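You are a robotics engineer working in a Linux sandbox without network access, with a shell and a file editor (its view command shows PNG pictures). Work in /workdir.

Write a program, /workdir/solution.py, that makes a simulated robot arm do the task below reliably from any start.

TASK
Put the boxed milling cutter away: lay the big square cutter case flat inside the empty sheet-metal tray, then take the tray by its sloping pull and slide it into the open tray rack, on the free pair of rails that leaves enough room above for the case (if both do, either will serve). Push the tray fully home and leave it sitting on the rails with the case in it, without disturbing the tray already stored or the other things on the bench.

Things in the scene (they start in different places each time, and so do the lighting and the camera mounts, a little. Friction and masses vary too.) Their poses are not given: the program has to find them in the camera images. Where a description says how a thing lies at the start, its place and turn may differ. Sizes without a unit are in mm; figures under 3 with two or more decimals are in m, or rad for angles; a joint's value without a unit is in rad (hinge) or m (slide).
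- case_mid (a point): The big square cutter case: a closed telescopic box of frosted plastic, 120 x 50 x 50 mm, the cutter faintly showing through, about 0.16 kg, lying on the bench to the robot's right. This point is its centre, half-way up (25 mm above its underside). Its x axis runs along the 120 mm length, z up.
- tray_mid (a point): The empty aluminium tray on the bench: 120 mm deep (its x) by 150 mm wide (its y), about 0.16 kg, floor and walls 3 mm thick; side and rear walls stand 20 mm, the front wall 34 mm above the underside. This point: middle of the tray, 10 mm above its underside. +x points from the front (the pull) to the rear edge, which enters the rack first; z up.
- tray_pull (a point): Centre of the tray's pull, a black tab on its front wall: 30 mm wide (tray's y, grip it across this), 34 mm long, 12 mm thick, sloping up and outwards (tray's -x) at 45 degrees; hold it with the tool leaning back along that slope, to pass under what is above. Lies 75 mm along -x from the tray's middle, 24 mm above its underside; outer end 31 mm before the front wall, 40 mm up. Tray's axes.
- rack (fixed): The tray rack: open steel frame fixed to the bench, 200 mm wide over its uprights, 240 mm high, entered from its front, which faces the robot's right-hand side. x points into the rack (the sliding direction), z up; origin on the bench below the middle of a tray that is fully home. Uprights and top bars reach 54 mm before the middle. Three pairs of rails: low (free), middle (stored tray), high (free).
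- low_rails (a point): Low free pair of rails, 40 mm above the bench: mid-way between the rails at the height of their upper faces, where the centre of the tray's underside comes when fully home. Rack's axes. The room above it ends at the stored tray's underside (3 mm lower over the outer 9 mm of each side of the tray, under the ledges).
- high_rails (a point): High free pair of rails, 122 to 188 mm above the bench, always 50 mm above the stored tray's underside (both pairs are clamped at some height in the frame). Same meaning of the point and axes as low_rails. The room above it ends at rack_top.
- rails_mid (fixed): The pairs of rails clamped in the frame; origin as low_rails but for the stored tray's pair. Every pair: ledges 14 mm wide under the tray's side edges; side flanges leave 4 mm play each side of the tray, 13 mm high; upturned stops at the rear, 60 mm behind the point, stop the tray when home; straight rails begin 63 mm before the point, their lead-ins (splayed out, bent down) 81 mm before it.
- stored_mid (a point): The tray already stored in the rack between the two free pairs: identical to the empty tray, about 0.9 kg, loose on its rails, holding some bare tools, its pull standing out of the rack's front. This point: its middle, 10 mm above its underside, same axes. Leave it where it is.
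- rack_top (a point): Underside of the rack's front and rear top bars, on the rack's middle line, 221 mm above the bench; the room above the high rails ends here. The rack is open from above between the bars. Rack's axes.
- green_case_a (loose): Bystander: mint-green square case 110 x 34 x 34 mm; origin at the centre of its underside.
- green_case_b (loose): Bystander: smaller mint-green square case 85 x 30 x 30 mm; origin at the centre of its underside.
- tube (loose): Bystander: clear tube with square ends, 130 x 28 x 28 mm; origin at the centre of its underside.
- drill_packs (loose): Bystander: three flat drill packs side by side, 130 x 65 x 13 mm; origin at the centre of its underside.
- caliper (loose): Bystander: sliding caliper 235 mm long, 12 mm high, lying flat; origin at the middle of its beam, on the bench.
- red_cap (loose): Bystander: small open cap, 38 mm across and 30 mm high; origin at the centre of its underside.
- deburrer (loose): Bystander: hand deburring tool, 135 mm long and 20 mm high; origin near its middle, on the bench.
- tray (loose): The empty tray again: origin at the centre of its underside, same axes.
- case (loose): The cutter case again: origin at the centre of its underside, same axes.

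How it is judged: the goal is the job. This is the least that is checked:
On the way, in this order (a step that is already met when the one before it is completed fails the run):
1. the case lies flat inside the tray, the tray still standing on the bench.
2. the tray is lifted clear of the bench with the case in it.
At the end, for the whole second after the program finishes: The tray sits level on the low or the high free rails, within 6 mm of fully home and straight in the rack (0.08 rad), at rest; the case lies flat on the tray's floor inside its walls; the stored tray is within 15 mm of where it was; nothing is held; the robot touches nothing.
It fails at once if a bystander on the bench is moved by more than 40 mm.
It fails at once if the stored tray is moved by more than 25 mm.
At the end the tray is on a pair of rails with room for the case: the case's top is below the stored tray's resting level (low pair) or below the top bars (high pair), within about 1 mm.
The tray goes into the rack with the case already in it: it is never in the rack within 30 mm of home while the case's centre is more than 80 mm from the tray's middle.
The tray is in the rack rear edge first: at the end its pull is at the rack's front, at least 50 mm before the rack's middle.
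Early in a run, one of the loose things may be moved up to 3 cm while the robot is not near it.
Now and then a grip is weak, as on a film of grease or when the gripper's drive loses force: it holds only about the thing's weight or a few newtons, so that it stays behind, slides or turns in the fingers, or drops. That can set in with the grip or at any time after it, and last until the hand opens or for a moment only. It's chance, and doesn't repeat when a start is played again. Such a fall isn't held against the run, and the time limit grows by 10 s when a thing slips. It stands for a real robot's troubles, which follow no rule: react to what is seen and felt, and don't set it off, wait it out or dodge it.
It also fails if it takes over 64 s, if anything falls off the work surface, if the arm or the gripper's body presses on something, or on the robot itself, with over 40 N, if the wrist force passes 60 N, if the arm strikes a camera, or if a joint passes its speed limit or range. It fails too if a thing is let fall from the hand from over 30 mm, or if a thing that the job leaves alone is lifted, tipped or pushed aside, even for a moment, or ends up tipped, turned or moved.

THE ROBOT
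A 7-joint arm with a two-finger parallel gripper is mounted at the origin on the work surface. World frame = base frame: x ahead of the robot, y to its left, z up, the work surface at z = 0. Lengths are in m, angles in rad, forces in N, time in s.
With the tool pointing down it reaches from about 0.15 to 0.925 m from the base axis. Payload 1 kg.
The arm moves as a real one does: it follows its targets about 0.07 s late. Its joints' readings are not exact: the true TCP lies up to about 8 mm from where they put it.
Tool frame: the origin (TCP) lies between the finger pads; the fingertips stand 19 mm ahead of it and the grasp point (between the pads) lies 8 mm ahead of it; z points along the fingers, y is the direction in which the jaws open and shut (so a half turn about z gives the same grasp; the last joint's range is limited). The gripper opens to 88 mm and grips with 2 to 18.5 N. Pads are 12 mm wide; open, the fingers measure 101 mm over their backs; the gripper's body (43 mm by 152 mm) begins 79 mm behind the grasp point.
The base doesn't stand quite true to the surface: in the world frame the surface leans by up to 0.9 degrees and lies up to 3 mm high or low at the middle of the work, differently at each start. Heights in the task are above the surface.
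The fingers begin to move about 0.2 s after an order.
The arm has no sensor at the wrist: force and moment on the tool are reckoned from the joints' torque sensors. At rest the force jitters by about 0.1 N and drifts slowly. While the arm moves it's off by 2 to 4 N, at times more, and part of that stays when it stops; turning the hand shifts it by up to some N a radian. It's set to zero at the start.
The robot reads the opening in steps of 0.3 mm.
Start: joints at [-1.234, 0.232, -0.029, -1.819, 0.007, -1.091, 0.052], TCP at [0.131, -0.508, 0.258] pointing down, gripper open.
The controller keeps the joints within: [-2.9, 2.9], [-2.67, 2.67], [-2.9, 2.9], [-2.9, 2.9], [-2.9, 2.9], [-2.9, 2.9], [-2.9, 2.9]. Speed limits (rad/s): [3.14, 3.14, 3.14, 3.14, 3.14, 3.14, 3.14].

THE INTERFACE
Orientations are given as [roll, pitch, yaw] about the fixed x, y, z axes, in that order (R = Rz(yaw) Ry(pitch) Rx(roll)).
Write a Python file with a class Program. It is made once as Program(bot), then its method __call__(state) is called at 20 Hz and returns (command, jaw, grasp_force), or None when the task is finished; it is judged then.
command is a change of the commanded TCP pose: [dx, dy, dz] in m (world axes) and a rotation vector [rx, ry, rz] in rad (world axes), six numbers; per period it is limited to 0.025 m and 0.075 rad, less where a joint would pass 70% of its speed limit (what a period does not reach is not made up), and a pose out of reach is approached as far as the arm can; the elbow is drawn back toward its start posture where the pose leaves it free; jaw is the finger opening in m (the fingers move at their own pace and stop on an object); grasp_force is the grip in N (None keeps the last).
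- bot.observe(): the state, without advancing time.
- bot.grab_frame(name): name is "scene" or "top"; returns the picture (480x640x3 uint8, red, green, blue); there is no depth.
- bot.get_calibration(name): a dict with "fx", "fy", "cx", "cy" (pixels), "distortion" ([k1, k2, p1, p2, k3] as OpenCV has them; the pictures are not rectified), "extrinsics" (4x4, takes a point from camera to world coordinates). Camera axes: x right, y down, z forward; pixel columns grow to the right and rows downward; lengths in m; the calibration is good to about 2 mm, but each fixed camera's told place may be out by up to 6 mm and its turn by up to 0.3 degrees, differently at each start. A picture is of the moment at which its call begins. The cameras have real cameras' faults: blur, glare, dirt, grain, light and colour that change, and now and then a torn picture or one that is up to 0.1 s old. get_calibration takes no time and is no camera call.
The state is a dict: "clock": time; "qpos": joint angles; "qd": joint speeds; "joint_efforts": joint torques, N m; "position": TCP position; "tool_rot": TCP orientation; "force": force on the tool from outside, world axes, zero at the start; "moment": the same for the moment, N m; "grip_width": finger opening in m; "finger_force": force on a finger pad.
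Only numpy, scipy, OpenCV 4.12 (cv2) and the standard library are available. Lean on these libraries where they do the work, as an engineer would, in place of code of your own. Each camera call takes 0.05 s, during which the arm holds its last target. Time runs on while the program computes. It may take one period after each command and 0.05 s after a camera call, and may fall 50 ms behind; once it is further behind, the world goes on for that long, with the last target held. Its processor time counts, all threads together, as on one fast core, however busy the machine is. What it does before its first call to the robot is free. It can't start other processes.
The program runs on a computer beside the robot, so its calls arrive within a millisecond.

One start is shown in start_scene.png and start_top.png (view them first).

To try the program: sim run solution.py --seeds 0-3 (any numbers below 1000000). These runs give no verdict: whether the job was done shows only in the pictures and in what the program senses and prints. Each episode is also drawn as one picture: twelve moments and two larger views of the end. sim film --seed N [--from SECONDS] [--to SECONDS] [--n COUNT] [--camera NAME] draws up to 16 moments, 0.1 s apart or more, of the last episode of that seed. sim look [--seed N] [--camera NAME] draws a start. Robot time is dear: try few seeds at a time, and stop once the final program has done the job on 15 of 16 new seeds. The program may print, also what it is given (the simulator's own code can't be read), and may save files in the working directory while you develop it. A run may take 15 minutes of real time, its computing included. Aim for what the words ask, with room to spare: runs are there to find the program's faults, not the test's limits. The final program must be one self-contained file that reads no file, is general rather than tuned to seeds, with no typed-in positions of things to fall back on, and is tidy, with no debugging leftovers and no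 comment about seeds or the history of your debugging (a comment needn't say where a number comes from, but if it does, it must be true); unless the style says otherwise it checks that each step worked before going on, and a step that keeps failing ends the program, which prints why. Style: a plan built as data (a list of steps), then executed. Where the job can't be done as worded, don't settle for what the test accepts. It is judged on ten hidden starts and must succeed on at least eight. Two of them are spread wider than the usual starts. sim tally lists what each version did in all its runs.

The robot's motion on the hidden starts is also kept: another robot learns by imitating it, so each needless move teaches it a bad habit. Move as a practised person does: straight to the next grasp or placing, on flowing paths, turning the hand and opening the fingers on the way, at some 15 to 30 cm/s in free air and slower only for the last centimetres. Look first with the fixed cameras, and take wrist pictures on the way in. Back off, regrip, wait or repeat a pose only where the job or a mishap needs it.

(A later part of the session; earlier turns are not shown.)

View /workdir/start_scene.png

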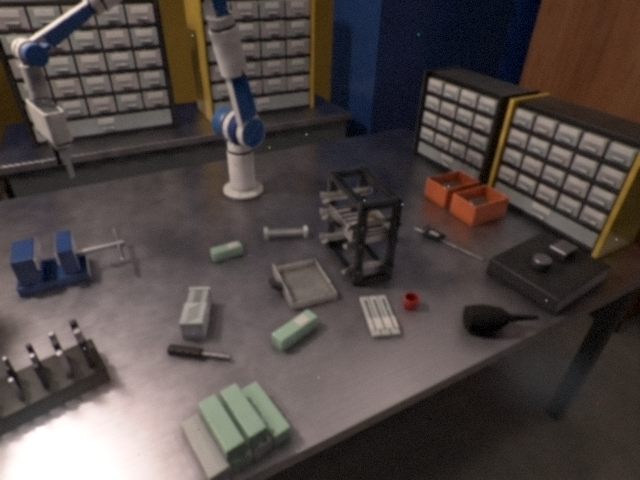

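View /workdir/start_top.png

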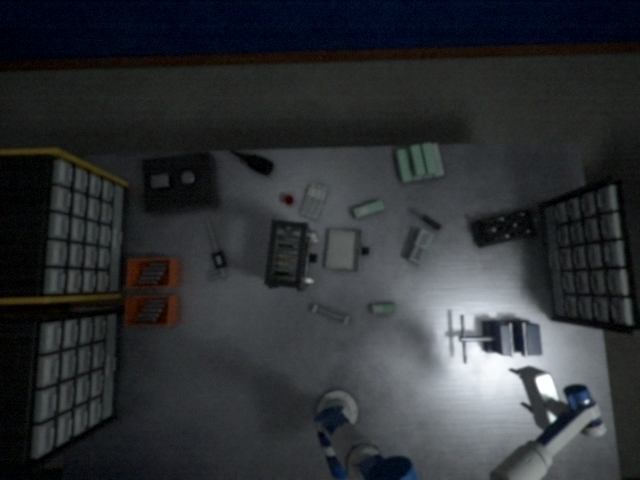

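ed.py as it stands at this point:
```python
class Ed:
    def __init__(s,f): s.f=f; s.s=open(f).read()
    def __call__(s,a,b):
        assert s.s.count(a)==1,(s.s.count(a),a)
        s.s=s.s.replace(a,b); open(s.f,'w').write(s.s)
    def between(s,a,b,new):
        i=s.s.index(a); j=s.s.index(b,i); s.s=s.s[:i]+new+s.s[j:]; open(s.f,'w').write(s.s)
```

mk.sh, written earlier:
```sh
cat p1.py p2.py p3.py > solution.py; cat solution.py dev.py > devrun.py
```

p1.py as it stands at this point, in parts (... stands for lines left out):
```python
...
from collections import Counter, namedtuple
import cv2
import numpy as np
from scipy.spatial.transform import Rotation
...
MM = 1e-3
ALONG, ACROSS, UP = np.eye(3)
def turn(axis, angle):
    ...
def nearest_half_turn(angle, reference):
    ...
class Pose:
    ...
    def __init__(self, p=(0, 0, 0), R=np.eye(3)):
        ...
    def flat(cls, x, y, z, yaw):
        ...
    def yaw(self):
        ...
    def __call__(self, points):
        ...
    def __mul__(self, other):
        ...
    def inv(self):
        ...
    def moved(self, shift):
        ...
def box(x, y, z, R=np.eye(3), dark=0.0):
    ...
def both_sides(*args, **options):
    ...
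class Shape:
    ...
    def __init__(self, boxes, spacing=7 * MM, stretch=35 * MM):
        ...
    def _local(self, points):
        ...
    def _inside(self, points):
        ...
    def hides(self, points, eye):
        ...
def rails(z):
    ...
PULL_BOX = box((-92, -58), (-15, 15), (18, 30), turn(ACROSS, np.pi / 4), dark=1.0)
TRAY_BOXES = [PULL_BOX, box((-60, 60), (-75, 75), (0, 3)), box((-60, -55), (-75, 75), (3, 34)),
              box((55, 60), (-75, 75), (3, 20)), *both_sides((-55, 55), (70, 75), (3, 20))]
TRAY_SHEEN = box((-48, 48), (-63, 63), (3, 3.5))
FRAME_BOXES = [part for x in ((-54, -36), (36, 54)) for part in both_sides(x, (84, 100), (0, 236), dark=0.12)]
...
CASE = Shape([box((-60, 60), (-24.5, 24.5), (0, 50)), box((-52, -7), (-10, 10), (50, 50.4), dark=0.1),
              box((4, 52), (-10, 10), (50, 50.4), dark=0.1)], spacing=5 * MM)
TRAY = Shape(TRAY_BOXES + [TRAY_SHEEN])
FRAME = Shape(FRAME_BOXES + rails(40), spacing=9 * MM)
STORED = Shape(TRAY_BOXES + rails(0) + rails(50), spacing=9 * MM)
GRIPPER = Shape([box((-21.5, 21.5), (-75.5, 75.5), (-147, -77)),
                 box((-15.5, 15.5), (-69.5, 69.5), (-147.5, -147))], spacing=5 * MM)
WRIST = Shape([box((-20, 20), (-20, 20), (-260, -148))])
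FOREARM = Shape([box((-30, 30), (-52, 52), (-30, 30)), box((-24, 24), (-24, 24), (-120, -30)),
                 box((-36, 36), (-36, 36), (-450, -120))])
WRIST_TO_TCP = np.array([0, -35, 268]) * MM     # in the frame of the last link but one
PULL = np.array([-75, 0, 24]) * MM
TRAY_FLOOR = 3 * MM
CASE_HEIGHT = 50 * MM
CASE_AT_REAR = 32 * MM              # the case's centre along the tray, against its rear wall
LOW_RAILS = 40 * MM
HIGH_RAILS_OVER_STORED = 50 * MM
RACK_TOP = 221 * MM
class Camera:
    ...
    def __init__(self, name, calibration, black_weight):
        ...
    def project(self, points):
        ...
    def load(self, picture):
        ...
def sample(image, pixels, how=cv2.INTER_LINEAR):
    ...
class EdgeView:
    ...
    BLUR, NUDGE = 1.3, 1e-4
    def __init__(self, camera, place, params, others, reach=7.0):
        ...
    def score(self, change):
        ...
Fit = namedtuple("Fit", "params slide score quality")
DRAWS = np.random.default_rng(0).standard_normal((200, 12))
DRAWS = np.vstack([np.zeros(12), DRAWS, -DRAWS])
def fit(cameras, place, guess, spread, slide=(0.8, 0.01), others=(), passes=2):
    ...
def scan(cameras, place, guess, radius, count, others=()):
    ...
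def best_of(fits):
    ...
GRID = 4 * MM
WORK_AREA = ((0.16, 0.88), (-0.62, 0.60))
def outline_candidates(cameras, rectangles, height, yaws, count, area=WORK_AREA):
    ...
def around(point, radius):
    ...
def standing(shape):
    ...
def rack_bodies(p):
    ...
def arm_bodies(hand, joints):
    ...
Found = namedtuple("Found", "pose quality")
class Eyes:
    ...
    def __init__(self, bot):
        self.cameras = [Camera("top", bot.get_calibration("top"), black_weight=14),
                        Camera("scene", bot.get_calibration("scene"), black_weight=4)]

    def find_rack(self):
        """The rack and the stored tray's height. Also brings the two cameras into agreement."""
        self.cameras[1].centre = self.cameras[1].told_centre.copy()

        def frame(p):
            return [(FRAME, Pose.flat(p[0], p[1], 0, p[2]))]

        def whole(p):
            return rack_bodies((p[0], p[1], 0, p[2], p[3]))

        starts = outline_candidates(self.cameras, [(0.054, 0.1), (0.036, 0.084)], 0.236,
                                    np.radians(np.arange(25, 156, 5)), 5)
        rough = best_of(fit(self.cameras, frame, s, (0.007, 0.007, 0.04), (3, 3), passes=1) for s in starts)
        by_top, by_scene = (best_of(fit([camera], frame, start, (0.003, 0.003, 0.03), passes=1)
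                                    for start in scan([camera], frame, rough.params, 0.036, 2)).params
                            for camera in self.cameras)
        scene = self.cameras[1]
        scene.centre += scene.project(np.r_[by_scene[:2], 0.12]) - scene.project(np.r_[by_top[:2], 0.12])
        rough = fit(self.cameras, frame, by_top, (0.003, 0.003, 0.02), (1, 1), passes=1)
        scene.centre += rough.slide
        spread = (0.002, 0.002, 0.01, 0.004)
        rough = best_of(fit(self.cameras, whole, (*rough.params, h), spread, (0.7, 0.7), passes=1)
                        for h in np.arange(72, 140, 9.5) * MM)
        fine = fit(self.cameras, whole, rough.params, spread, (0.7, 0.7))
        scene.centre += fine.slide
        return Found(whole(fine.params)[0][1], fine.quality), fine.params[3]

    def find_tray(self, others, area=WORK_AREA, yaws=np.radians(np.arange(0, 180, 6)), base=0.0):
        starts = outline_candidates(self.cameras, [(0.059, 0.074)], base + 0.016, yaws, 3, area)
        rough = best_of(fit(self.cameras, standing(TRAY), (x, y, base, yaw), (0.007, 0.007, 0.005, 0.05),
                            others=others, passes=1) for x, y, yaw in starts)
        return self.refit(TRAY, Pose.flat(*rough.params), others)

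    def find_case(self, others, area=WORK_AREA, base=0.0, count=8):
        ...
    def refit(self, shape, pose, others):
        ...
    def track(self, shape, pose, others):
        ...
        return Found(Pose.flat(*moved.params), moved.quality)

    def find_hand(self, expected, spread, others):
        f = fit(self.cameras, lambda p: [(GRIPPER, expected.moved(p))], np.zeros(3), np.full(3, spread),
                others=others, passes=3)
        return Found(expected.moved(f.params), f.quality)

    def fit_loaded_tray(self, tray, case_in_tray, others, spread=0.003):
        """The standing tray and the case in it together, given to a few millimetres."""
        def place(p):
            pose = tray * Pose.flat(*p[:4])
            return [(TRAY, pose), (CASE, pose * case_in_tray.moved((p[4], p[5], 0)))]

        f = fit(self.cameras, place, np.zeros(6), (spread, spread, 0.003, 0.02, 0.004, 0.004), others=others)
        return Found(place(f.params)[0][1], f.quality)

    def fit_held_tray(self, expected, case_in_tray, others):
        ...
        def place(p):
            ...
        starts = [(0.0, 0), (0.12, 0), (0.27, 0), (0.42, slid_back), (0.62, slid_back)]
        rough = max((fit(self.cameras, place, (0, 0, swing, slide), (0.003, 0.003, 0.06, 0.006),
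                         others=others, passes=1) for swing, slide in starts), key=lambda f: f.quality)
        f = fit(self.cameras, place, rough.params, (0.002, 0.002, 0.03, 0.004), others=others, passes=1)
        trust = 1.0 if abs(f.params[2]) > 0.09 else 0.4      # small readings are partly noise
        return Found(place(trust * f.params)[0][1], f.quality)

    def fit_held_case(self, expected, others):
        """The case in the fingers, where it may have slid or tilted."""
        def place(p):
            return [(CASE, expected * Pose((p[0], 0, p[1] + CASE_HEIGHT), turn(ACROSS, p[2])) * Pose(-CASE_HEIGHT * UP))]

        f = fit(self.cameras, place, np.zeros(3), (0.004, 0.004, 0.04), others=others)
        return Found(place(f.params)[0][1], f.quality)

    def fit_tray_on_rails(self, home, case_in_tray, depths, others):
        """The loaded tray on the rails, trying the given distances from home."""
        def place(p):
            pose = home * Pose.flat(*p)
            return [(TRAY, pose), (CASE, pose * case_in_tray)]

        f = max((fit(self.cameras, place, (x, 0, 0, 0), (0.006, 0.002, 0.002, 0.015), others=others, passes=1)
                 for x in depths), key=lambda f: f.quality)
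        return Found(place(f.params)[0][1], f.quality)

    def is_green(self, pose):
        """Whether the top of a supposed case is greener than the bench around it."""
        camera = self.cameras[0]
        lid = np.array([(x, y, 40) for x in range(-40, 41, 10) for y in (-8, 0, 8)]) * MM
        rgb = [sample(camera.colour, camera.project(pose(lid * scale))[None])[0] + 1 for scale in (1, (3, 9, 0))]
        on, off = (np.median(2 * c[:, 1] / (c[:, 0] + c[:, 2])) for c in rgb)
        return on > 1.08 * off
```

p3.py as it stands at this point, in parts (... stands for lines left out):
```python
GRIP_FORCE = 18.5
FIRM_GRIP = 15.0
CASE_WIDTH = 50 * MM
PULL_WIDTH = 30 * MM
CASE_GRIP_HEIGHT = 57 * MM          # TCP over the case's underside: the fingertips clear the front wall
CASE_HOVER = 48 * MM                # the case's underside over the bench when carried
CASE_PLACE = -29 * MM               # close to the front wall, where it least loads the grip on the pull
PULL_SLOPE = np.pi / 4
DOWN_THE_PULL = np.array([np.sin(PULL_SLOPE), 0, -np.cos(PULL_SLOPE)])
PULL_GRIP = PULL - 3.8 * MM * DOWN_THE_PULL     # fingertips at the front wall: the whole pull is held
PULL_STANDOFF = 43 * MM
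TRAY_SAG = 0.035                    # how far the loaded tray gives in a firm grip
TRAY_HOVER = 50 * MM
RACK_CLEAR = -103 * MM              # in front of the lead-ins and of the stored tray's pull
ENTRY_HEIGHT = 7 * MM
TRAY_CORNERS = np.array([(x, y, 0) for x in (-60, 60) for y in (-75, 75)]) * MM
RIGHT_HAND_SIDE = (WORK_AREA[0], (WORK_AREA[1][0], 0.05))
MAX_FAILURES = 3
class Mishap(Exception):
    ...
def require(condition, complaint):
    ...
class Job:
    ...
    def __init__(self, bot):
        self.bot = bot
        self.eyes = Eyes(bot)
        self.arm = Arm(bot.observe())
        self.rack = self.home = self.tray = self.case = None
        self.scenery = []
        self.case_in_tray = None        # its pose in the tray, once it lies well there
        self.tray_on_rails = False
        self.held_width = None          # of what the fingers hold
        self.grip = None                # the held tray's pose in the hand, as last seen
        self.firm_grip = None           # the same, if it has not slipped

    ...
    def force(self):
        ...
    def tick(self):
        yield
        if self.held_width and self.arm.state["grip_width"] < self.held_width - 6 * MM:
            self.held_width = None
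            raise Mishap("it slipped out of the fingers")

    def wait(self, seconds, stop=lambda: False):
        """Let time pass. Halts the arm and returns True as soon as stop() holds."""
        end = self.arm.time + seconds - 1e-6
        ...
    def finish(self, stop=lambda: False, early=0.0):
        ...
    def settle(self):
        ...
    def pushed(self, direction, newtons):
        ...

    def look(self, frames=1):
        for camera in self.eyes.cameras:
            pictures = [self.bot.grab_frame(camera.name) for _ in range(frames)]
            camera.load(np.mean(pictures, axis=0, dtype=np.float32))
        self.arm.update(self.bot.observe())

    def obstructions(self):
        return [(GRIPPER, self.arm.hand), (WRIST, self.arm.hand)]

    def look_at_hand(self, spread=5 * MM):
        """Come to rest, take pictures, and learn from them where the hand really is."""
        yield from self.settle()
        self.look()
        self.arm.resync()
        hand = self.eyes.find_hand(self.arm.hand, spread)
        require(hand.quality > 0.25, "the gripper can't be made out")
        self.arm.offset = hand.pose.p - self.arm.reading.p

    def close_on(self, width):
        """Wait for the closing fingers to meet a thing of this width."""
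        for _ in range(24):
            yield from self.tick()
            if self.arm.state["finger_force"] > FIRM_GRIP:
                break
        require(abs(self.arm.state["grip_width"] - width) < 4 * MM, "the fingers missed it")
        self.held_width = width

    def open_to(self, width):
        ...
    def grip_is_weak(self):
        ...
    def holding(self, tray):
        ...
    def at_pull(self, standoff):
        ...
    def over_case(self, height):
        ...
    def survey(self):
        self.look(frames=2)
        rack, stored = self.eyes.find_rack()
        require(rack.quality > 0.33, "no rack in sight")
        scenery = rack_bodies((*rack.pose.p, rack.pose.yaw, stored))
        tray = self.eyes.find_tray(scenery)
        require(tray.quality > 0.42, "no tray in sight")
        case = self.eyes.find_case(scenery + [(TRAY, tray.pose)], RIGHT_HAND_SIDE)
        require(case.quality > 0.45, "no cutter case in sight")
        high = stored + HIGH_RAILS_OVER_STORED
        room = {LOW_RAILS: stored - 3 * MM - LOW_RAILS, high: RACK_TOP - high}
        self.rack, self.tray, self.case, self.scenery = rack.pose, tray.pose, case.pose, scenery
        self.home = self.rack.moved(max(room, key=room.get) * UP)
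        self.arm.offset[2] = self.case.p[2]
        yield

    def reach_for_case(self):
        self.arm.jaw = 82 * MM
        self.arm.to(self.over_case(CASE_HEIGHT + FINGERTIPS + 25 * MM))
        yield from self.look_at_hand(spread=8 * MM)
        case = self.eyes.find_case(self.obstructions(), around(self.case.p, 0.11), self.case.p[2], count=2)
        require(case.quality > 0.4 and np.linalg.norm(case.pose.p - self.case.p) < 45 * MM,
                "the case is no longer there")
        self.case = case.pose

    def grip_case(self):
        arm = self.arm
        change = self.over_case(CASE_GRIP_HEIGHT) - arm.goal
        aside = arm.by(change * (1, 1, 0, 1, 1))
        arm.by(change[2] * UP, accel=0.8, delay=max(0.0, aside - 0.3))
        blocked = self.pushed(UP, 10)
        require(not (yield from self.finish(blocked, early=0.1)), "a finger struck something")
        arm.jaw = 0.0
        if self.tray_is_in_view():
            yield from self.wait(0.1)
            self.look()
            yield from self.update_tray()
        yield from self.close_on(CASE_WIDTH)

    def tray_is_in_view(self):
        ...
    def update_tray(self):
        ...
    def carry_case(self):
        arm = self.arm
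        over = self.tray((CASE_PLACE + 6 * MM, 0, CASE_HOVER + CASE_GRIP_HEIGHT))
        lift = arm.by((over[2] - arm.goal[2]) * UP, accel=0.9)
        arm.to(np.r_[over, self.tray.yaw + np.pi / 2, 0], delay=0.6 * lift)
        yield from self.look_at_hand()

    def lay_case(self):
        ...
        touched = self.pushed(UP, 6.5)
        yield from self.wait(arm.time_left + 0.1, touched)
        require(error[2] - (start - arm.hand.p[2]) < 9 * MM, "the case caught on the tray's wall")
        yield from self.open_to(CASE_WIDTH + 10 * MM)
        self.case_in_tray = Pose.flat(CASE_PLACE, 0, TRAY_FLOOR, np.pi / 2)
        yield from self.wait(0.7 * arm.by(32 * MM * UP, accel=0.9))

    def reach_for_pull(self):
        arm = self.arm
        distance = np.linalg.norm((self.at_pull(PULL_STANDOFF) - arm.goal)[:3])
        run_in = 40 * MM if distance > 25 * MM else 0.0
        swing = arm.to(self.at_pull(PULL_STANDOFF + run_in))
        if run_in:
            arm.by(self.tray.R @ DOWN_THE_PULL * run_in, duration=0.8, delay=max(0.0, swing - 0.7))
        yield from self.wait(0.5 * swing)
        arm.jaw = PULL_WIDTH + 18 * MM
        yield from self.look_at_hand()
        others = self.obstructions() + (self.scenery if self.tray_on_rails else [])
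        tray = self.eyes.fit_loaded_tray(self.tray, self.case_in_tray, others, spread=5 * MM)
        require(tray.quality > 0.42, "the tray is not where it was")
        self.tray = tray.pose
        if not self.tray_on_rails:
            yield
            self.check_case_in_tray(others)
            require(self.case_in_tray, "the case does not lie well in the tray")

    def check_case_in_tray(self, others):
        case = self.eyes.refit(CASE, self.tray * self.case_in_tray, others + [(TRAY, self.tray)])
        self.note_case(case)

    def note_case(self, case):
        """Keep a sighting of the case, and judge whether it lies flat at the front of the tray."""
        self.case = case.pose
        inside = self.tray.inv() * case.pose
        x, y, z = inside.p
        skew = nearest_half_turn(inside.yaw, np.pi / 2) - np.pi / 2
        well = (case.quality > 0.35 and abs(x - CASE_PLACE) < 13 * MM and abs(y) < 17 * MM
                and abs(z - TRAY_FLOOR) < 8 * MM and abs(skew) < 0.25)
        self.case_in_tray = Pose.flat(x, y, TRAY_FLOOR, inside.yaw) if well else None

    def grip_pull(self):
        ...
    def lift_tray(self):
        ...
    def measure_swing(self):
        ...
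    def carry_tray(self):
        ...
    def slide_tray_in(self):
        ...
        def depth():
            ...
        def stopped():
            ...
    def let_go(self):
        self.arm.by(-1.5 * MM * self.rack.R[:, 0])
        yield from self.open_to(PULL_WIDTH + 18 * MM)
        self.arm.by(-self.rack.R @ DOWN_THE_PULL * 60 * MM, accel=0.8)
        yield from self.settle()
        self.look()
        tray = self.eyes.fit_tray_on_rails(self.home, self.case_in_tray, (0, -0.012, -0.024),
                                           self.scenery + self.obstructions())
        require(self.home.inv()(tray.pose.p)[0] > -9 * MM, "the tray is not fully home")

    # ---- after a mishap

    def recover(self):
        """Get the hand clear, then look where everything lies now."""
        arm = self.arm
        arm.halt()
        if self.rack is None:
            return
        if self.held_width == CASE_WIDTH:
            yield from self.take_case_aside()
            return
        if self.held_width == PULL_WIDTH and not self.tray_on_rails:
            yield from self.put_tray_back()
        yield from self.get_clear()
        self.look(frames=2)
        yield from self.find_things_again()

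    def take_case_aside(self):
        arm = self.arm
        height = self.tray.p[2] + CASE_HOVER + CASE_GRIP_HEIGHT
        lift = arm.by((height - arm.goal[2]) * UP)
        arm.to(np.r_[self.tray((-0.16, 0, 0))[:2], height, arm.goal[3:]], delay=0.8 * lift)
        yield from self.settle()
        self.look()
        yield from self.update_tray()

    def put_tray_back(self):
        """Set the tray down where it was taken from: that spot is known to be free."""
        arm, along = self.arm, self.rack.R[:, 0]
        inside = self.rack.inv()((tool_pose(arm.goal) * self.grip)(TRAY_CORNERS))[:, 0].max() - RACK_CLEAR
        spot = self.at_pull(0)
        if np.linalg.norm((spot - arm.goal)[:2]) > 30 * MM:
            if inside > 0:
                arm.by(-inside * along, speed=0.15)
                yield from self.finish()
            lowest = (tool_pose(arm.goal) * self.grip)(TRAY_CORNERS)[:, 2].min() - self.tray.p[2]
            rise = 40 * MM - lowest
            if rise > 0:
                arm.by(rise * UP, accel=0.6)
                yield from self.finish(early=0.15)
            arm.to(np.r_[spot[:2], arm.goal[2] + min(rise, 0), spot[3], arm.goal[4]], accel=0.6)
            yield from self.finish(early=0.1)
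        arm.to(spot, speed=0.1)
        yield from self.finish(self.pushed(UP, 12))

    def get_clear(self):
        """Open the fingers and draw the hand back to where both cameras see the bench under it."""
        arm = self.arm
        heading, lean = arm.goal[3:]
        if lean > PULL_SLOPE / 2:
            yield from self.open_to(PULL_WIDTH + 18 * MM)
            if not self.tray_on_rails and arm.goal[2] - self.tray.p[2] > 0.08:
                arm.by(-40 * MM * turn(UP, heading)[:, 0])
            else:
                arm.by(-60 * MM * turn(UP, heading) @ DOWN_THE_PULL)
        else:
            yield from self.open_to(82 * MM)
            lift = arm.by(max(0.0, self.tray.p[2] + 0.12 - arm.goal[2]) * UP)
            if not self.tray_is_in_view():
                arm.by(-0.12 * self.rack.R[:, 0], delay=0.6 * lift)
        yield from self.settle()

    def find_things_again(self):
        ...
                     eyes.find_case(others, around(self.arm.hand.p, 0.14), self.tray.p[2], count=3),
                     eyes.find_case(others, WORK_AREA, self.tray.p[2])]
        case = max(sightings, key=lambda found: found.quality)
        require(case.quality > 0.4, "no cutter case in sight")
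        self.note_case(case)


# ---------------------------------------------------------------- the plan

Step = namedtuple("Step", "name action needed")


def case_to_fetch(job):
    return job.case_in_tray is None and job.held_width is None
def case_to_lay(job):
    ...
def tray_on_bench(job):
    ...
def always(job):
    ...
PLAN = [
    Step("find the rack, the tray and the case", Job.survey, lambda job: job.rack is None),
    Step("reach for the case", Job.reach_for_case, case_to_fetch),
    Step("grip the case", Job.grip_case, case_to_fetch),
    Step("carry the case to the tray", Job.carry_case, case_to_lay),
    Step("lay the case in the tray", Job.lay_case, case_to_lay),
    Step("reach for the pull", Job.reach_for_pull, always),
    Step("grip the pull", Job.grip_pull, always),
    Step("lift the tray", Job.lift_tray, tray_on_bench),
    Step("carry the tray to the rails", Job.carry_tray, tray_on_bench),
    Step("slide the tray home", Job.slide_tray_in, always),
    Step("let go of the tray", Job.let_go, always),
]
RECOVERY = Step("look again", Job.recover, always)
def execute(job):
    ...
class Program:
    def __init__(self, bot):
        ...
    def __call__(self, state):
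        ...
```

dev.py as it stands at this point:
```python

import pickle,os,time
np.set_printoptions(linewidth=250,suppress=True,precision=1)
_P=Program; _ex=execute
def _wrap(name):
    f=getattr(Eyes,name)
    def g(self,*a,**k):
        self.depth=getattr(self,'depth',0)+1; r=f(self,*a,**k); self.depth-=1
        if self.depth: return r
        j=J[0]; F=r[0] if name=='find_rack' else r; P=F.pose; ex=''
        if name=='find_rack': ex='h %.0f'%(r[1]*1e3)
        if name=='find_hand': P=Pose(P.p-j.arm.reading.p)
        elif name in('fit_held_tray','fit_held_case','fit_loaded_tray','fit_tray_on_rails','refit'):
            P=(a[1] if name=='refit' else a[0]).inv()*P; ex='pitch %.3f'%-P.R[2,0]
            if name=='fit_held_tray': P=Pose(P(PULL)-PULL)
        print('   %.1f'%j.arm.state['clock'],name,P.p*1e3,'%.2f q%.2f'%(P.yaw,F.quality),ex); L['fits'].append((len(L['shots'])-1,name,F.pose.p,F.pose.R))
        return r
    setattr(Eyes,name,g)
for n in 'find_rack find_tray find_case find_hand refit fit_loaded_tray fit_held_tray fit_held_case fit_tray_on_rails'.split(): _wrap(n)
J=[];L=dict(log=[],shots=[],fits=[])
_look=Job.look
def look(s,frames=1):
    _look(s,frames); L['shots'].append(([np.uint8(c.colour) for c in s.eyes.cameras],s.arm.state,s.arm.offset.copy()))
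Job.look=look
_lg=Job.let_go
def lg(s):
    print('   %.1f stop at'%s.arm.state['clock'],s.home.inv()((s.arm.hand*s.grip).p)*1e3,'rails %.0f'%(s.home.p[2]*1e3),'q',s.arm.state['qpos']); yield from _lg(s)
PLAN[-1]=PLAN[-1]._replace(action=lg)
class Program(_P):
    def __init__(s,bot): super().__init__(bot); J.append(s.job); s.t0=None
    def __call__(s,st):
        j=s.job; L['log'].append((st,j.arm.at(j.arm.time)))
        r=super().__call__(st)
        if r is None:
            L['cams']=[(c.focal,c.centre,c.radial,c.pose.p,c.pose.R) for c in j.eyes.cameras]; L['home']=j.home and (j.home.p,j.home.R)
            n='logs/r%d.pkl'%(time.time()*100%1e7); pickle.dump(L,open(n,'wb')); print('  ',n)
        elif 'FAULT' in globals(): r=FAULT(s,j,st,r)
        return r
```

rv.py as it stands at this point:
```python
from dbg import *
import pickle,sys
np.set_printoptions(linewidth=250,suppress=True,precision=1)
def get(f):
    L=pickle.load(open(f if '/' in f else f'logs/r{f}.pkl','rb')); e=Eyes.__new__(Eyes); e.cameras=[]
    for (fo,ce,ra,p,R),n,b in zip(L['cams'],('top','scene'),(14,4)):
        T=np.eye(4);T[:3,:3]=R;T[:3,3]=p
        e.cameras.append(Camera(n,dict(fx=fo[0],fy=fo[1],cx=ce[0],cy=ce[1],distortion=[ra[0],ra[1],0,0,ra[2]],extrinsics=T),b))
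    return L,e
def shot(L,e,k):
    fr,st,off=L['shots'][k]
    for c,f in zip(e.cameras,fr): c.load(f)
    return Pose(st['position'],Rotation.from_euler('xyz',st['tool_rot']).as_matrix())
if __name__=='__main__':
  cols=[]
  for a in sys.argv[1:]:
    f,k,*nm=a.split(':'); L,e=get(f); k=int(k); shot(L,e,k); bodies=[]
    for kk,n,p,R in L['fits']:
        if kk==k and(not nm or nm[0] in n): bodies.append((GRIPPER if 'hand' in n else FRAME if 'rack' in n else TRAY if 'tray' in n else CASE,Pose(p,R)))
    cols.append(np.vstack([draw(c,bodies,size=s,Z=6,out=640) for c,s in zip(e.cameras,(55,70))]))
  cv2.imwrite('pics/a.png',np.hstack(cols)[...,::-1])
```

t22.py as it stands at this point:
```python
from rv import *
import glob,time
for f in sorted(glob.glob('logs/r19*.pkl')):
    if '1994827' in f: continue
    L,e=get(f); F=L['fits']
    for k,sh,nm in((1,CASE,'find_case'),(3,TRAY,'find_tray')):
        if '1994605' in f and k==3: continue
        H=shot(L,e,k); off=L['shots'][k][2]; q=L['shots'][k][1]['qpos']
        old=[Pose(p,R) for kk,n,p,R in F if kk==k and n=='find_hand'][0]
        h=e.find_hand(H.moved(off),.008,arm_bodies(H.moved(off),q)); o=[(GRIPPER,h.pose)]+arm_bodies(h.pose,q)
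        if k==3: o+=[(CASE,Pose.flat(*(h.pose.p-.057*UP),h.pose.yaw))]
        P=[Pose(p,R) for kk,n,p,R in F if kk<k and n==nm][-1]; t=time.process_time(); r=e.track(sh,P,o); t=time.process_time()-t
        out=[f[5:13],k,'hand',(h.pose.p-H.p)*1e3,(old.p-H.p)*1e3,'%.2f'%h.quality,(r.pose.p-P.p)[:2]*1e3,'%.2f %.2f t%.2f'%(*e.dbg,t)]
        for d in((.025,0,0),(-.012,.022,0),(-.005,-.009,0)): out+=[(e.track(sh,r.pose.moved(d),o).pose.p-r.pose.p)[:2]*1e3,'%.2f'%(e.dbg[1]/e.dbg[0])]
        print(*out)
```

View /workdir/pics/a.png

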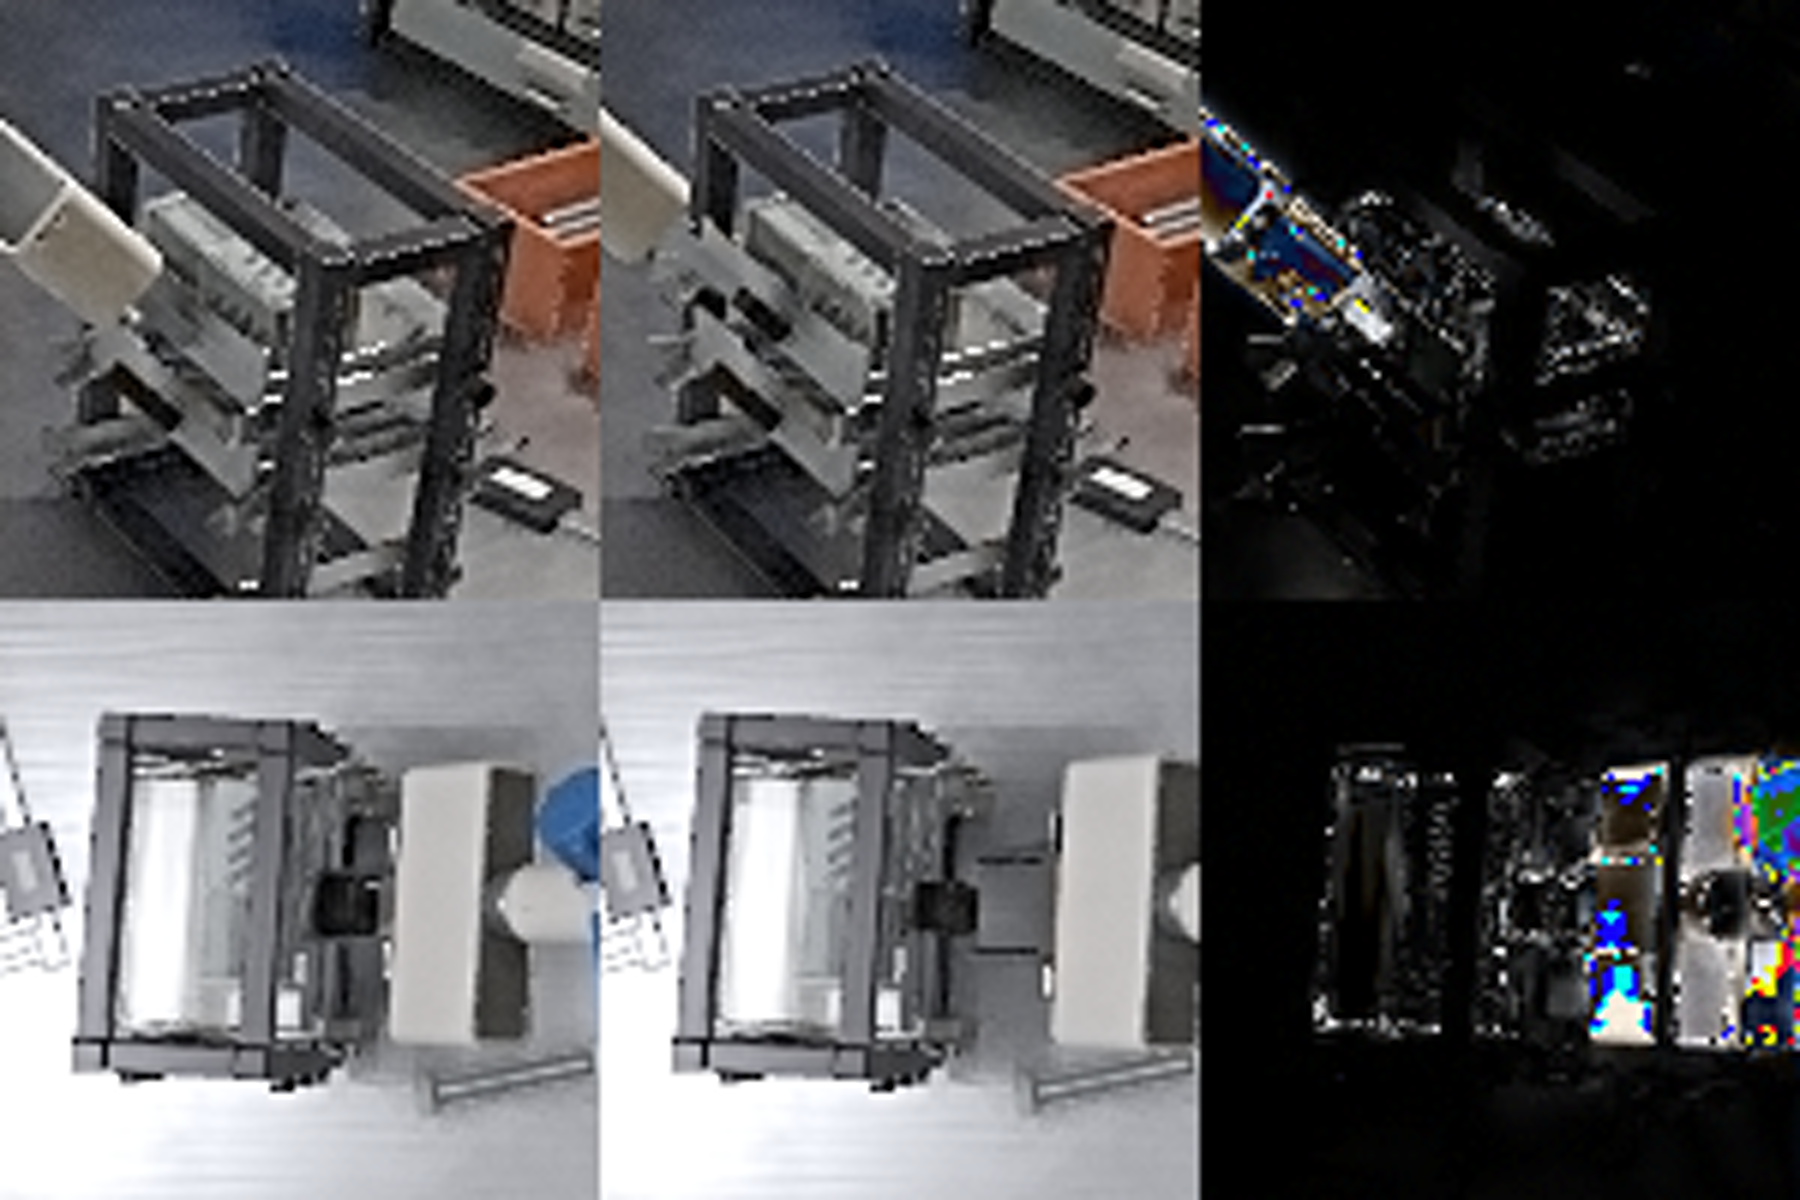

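```bash
cd /workdir; export OMP_NUM_THREADS=1 OPENBLAS_NUM_THREADS=1
python3 - <<'E'
from ed import Ed
R=Ed('p1.py')
R.between("    def find_tray","    def fit_loaded_tray",'''    def align_on(self, things):
        """Bring the cameras into agreement where these (shape, pose) things stand."""
        slides = [fit(self.cameras, standing(shape), (*pose.p, pose.yaw), (0.003, 0.003, 0.003, 0.02),
                      slide=(2, 0.01)).slide for shape, pose in things]
        self.cameras[1].centre += np.mean(slides, axis=0)

    def find_tray(self, others, area=WORK_AREA, yaws=np.radians(np.arange(0, 180, 6)), base=0.0):
        starts = outline_candidates(self.cameras, [(0.059, 0.074)], base + 0.016, yaws, 3, area)
        rough = best_of(fit(self.cameras, standing(TRAY), (x, y, base, yaw), (0.007, 0.007, 0.005, 0.05),
                            others=others, passes=1) for x, y, yaw in starts)
        return self.refit(TRAY, Pose.flat(*rough.params), others)

    def find_case(self, others, area, base=0.0, count=8):
        starts = outline_candidates(self.cameras, [(0.06, 0.024)], base + CASE_HEIGHT,
                                    np.radians(np.arange(-90, 90, 6)), count, area)
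        fits = [fit(self.cameras, standing(CASE), (x, y, base, yaw), (0.007, 0.007, 0.005, 0.06),
                    others=others, passes=1) for x, y, yaw in starts]
        rough = max(fits, key=lambda f: f.quality * (not self.is_green(Pose.flat(*f.params))))
        return self.refit(CASE, Pose.flat(*rough.params), others)

    def refit(self, shape, pose, others):
        """A standing thing's pose, given to about a centimetre."""
        spread = (0.005, 0.005, 0.004, 0.04)
        rough = best_of(fit(self.cameras, standing(shape), (*pose((dx, dy, 0)), pose.yaw), spread,
                            others=others, passes=1) for dx in (-0.006, 0.006) for dy in (-0.005, 0.005))
        fine = fit(self.cameras, standing(shape), rough.params, spread, others=others, passes=1)
        return Found(Pose.flat(*fine.params), fine.quality)

    def track(self, shape, pose, others, cameras):
        """A standing thing that may have been pushed a few centimetres and may be partly hidden.

        The known pose is kept unless a distinctly other one explains the pictures clearly better.
        """
        def place(p):
            return [(shape, Pose.flat(p[0], p[1], pose.p[2], p[2]))]

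        known = np.r_[pose.p[:2], pose.yaw]
        stayed = fit(cameras, place, known, (0.001, 0.001, 0.01), others=others, passes=1)
        moved = max((fit(cameras, place, start, (0.003, 0.003, 0.05), others=others, passes=1)
                     for start in scan(cameras, place, known, 0.036, 3, others)), key=lambda f: f.quality)
        self.dbg = (stayed.quality, moved.quality)
        if moved.quality > 1.25 * stayed.quality and np.linalg.norm((moved.params - known)[:2]) > 7 * MM:
            return Found(place(moved.params)[0][1], moved.quality)
        return Found(pose, stayed.quality)

    def find_hand(self, expected, spread, others):
        f = best_of(fit(self.cameras, lambda p: [(GRIPPER, expected.moved(p))], side * np.array(spread),
                        spread, slide=(0.5, 0.01), others=others)
                    for side in np.array([(0, 0, 0), (0.5, 0.5, 0), (-0.5, -0.5, 0)]))
        return Found(expected.moved(f.params), f.quality)

''')
R.between("    def fit_held_case","    def fit_tray_on_rails",'''    def fit_held_case(self, expected, others):
        """The case in the fingers, where it may have slid down or tilted."""
        def place(p):
            return [(CASE, expected * Pose((p[0] + CASE_HEIGHT) * UP, turn(ACROSS, p[1])) * Pose(-CASE_HEIGHT * UP))]

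        level, *tilted = (fit(self.cameras, place, (0, tilt), (0.003, 0.03), others=others, passes=1)
                          for tilt in (0, -0.13, 0.13))
        f = best_of(tilted) if best_of(tilted).score > 1.15 * level.score else level
        return Found(place(f.params)[0][1], f.quality)

''')
R('''        self.cameras = [Camera("top", bot.get_calibration("top"), black_weight=14),
                        Camera("scene", bot.get_calibration("scene"), black_weight=4)]''','''        self.top = Camera("top", bot.get_calibration("top"), black_weight=14)
        self.scene = Camera("scene", bot.get_calibration("scene"), black_weight=4)
        self.cameras = [self.top, self.scene]''')
R("        self.cameras[1].centre = self.cameras[1].told_centre.copy()\n","        scene = self.scene\n        scene.centre = scene.told_centre.copy()\n")
R("        scene = self.cameras[1]\n","")
R("self.cameras[1].centre += np.mean","self.scene.centre += np.mean")
R("camera = self.cameras[0]","camera = self.top")

R=Ed('p3.py')
R("""            raise Mishap("it slipped out of the fingers")
""","""            raise Mishap("it slipped out of the fingers")
        blow = np.linalg.norm(self.force - self.usual_force)
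        self.usual_force = self.usual_force + (self.force - self.usual_force) * (1.0 if blow > 25 else 0.05)
        require(blow <= 25, "the hand ran into something")
""")
R("        self.rack = self.home =","        self.start = self.arm.reading.p\n        self.usual_force = self.force\n        self.rack = self.home =")
R.between("    def obstructions","    def close_on",'''    def obstructions(self):
        hand = self.arm.hand
        return [(GRIPPER, hand), *arm_bodies(hand, self.arm.state["qpos"])]

    def look_at_hand(self, spread):
        """Come to rest, take pictures, and learn from them where the hand really is."""
        yield from self.settle()
        self.look()
        self.arm.resync()
        hand = self.eyes.find_hand(self.arm.hand, np.array(spread) * MM, self.obstructions()[1:])
        require(hand.quality > 0.15, "the gripper can't be made out")
        self.arm.offset = hand.pose.p - self.arm.reading.p

''')
R("""        high = stored + HIGH""","""        self.eyes.align_on([(TRAY, tray.pose), (CASE, case.pose)])
        tray, case = self.eyes.refit(TRAY, tray.pose, scenery), self.eyes.refit(CASE, case.pose, [])
        high = stored + HIGH""")
R.between("    def reach_for_case","    def grip_case",'''    def reach_for_case(self):
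        target = self.over_case(CASE_HEIGHT + FINGERTIPS + 25 * MM)
        body = self.rack.inv()(tool_pose(target)(GRIPPER.points))
        require(not np.any((body[:, 0] > -92 * MM) & (np.abs(body[:, 1]) < 110 * MM)),
                "the case lies too near the rack for the hand")
        self.arm.jaw = 82 * MM
        self.arm.to(target)
        yield from self.look_at_hand(spread=(8, 8, 6))
        self.case = self.eyes.track(CASE, self.case, self.obstructions(), self.eyes.cameras).pose

''')
R.between("        if self.tray_is_in_view():","    def reach_for_pull",'''        if np.linalg.norm((self.tray.p - self.case.p)[:2]) > 0.15:
            yield from self.wait(0.1)
            self.look()
            self.tray = self.eyes.track(TRAY, self.tray, self.obstructions(), self.eyes.cameras).pose
        yield from self.close_on(CASE_WIDTH)

    def carry_case(self):
        arm = self.arm
        over = self.tray((CASE_PLACE + 6 * MM, 0, CASE_HOVER + CASE_GRIP_HEIGHT))
        lift = arm.by((over[2] - arm.goal[2]) * UP, accel=0.9)
        arm.to(np.r_[over, self.tray.yaw + np.pi / 2, 0], delay=0.6 * lift)
        # From here the height and the distance from the scene camera are hard to tell apart,
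        # and the arm's own reckoning of the height is the better one.
        yield from self.look_at_hand(spread=(3, 3, 0.1))

    def lay_case(self):
        arm, others = self.arm, self.obstructions()
        upright = Pose.flat(*(arm.hand.p - CASE_GRIP_HEIGHT * UP), arm.goal[3])
        case = self.eyes.fit_held_case(upright, others).pose
        before = self.tray
        self.tray = tray = self.eyes.track(TRAY, before, others + [(CASE, case)], [self.eyes.scene]).pose
        error = tray.inv()(upright.p) - (CASE_PLACE + 6 * MM, 0, TRAY_FLOOR)
        if abs(case.R[2, 0]) > 0.07 and tray is before:
            error[1] += 7 * MM * np.sign(case.R[2, 0])      # the raised end has met a side wall
        aside = arm.by(np.r_[-error * (1, 1, 0) @ tray.R.T, tray.yaw + np.pi / 2 - arm.goal[3], 0], accel=0.8)
        drop = arm.by((20 * MM - error[2]) * UP, accel=0.6, delay=max(0.0, aside - 0.3))
        arm.by((-6 * MM * ALONG - 25 * MM * UP) @ tray.R.T, duration=0.85, delay=arm.time_left - 0.45 * drop)
        start = arm.hand.p[2]
        yield from self.wait(arm.time_left + 0.1, self.pushed(UP, 6.5))
        slid = max(0.0, upright.p[2] - case.p[2] - 2 * MM)
        self.dbg = (error[2] - (start - arm.hand.p[2]), slid)
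        require(error[2] - (start - arm.hand.p[2]) < 6 * MM + slid, "the case caught on the tray's wall")
        yield from self.open_to(CASE_WIDTH + 10 * MM)
        self.case_in_tray = Pose.flat(CASE_PLACE, 0, TRAY_FLOOR, np.pi / 2)
        yield from self.wait(0.7 * arm.by(32 * MM * UP, accel=0.9))

''')
R("""        yield from self.look_at_hand()
        others = self.obstructions() + (""","""        yield from self.look_at_hand(spread=(5, 5, 5))
        others = self.obstructions() + (""")
R("""        yield from self.look_at_hand()
        require(self.measure""","""        yield from self.look_at_hand(spread=(4, 4, 4))
        require(self.measure""")
R("""            self.check_case_in_tray(others)
""","""            self.note_case(self.eyes.refit(CASE, self.tray * self.case_in_tray, others + [(TRAY, self.tray)]))
""")
R.between("    def check_case_in_tray","    def note_case","")
R("case.quality > 0.35 and abs(x - CASE_PLACE) < 13 * MM and abs(y) < 17 * MM","case.quality > 0.25 and abs(x - CASE_PLACE) < 13 * MM and abs(y) < 16 * MM")
R("abs(z - TRAY_FLOOR) < 8 * MM","abs(z - TRAY_FLOOR) < 7 * MM")
R('require(tray.quality > 0.42, "the tray is not where','require(tray.quality > 0.35, "the tray is not where')
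R("(0, -0.012, -0.024),","(0, -0.022),")
R("[0] > -9 * MM, \"the tray is not fully home","[0] > -12 * MM, \"the tray came out again")
R.between("    def recover","    def put_tray_back",'''    def recover(self):
        """Get the hand clear, then look where the things lie now."""
        arm = self.arm
        arm.halt()
        if self.rack is None:
            return
        if self.held_width == CASE_WIDTH:
            arm.by((self.tray.p[2] + CASE_HOVER + CASE_GRIP_HEIGHT - arm.goal[2]) * UP)
            yield from self.finish()
        elif arm.goal[4] < PULL_SLOPE / 4:
            yield from self.find_case_again()
        else:
            if self.held_width and not self.tray_on_rails:
                yield from self.put_tray_back()
            yield from self.find_tray_again()

    def find_case_again(self):
        arm, eyes = self.arm, self.eyes
        last_held = arm.hand.p
        stayed_behind = (arm.state["grip_width"] < CASE_WIDTH - 6 * MM
                         and np.linalg.norm(last_held - self.case(CASE_GRIP_HEIGHT * UP)) < 25 * MM
                         and last_held[2] > self.case.p[2] + CASE_GRIP_HEIGHT + 5 * MM)
        arm.jaw = 82 * MM
        if stayed_behind:
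            return
        lift = arm.by(max(0.0, self.tray.p[2] + 0.115 - arm.goal[2]) * UP)
        arm.by(limited(self.start - last_held, 0.15), delay=0.6 * lift)
        yield from self.settle()
        self.look(frames=2)
        others = self.obstructions() + self.scenery
        self.tray = eyes.track(TRAY, self.tray, others, eyes.cameras).pose
        self.search_for_case(last_held, others)

''')
R.between("    def get_clear","# ---------------------------------------------------------------- the plan",'''    def find_tray_again(self):
        arm, eyes = self.arm, self.eyes
        last_held = arm.hand(-PULL @ turn(ACROSS, -PULL_SLOPE) * (-1, 1, -1))
        yield from self.open_to(PULL_WIDTH + 18 * MM)
        back = -turn(UP, arm.goal[3]) @ DOWN_THE_PULL * 50 * MM
        if not self.tray_on_rails and arm.goal[2] > self.tray.p[2] + 0.06:
            back[2] = 0.0
        arm.by(back)
        yield from self.settle()
        self.look(frames=2)
        others = self.obstructions() + self.scenery
        yaws = arm.goal[3] + np.radians(np.arange(-60, 61, 6))
        tray = eyes.find_tray(others, around(last_held, 0.2), yaws, self.tray.p[2])
        if self.tray_on_rails:
            racked = eyes.fit_tray_on_rails(self.home, self.case_in_tray, np.arange(-72, 1, 12) * MM, others)
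            self.tray_on_rails = racked.quality > 0.75 * tray.quality
            if self.tray_on_rails:
                self.tray = racked.pose
                return
        require(tray.quality > 0.4, "no tray in sight")
        self.tray = tray.pose
        yield
        self.search_for_case(self.tray.p, others)

    def search_for_case(self, near, others):
        case = self.eyes.find_case(others + [(TRAY, self.tray)], around(near, 0.17), self.tray.p[2])
        require(case.quality > 0.35, "no cutter case in sight")
        self.note_case(case)


''')
R("last_held = arm.hand(-PULL @ turn(ACROSS, -PULL_SLOPE) * (-1, 1, -1))","last_held = arm.hand.p - turn(UP, arm.goal[3]) @ PULL")
R=Ed('dev.py')
R("'find_rack find_tray","'track find_rack find_tray")
R("        if name=='find_hand'","        if name=='track': P=a[1].inv()*P; ex='%.2f %.2f'%self.dbg\n        if name=='find_hand'")
R("J=[];","""_rp=Job.reach_for_pull
def rp(s):
    print('   laid',np.array(getattr(s,'dbg',0))*1e3); yield from _rp(s)
PLAN[5]=PLAN[5]._replace(action=rp)
J=[];""")
R=Ed('rv.py')
R("    return L,e","    e.top,e.scene=e.cameras\n    return L,e")
R=Ed('t22.py')
R("off),.008,","off),(.008,.008,.006),")
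R("r=e.track(sh,P,o)","cs=e.cameras if k==1 else e.cameras[1:]; r=e.track(sh,P,o,cs)")
R("moved(d),o)","moved(d),o,cs)")
E
sh mk.sh; python3 t22.py
```

```text
r1984870 1 hand [ 2.9 -0.6 -3.8] [ 3.3 -1.  -3.4] 0.61 [0. 0.] 0.67 0.66 t0.03 [-0.   0.2] 2.39 [-0.4 -0. ] 4.88 [-0.   0.2] 1.37
r1984870 3 hand [-2.9  1.4 -4.2] [-3.   1.6 -4.2] 0.60 [0. 0.] 0.77 0.78 t0.02 [-1.7  1.2] 1.63 [0.3 1.2] 24.80 [0.2 1.4] 1.79
r1984928 1 hand [-2.8  5.9 -5.3] [-3.4  5.6 -5.6] 0.77 [0. 0.] 0.79 0.79 t0.02 [-0.6 -0.1] 2.55 [-0.6 -0.1] 6.81 [-5. -9.] 1.20
r1984928 3 hand [-3.4  6.6 -3.7] [-4.1  6.5 -3.9] 0.56 [0. 0.] 0.78 0.79 t0.02 [-0.5 -0.7] 2.16 [-1.  -0.5] 3.53 [-1.7 -0.2] 1.71
r1985015 1 hand [3.8 3.2 2.1] [4.6 2.1 2.8] 0.90 [0. 0.] 0.86 0.87 t0.02 [0.  1.1] 2.37 [0.3 0.9] 8.13 [-0.3  1.1] 2.48
r1985015 3 hand [1.7 3.  3.5] [1.7 3.5 3.5] 0.90 [0. 0.] 0.78 0.80 t0.02 [ 13.5 -19.4] 1.55 [-0.1  3.6] 2.60 [0.2 3. ] 1.86
r1985034 1 hand [8.7 9.8 1.2] [7.6 9.4 0.8] 0.70 [0. 0.] 0.61 0.61 t0.03 [0.8 1.1] 2.03 [0.5 0.8] 9.08 [0.8 1.1] 2.82
r1985034 3 hand [4.7 8.3 1.4] [4.6 8.3 1.7] 0.51 [0. 0.] 0.72 0.74 t0.02 [2.9 0. ] 2.37 [ 2.7 -0. ] 8.51 [2.4 0.1] 1.82
r1992381 1 hand [1.3 6.3 6.3] [7.4 3.6 6. ] 0.55 [0. 0.] 0.63 0.63 t0.02 [-0.2 -1.2] 2.58 [-0.7 -0.8] 4.50 [-0.2 -1.2] 1.31
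r1992381 3 hand [0.7 6.2 2.9] [1.1 6.  3.4] 0.68 [0. 0.] 0.78 0.79 t0.02 [ 1.1 -0.8] 1.82 [ 1.2 -0.7] 11.23 [ 1.  -0.8] 1.48
r1992828 1 hand [ 8.3  9.5 -0.4] [10.3 10.6  0.3] 0.57 [0. 0.] 0.40 0.40 t0.02 [-0.1  0.7] 2.11 [-1.7 -0.9] 3.06 [0.2 0.6] 1.28
r1992828 3 hand [10.8  7.6  3.4] [11.7  5.8  4.3] 0.58 [0. 0.] 0.58 0.59 t0.02 [-2.4  3.4] 2.51 [-0.6  2.3] 4.73 [-3.6  3.6] 2.27
r1994605 1 hand [-4.5  5.6 -1.5] [-1.8  6.7 -0.2] 0.55 [0. 0.] 0.30 0.30 t0.03 [-0.9 -0.9] 1.80 [-3.1 -1.8] 1.91 [-5. -9.] 1.19
r1995240 1 hand [ 9.4 12.7 -2.6] [ 9.6 13.7 -2.9] 0.89 [0. 0.] 0.45 0.45 t0.02 [ 0.1 -0.9] 2.11 [-0.2 -1.2] 4.90 [-0.3 -1. ] 1.32
r1995240 3 hand [ 7.9 13.6 -2.1] [ 7.8 13.4 -2. ] 0.87 [0. 0.] 0.72 0.74 t0.02 [2.1 2.5] 2.28 [2.  2.6] 6.25 [2.  2.6] 1.84
r1995958 1 hand [ 1.9  1.2 -1.6] [ 2.3  1.7 -1.6] 0.69 [0. 0.] 0.59 0.59 t0.02 [-0.4 -0.5] 3.95 [-0.3 -0.7] 2.99 [-5. -9.] 1.20
r1995958 3 hand [ 0.7  1.7 -0.2] [ 0.6  1.9 -0.3] 0.61 [  7.  -25.5] 0.18 0.61 t0.02 [-1.7  1.7] 3.72 [-0.8  1.1] 2.79 [-1.7  1.9] 1.65
r1997070 1 hand [ 3.2  0.4 -2.4] [ 2.9 -0.  -2.8] 0.63 [0. 0.] 0.76 0.77 t0.02 [-0.6  0.3] 3.30 [-0.6  0.6] 5.59 [-0.6  0.3] 1.33
r1997070 3 hand [-0.  -3.4 -3.1] [-1.1  2.7 -2.4] 0.51 [0. 0.] 0.63 0.63 t0.02 [-1.7 -0.4] 1.92 [-27.9  -8. ] 6.78 [-1.7 -0.4] 1.90
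```

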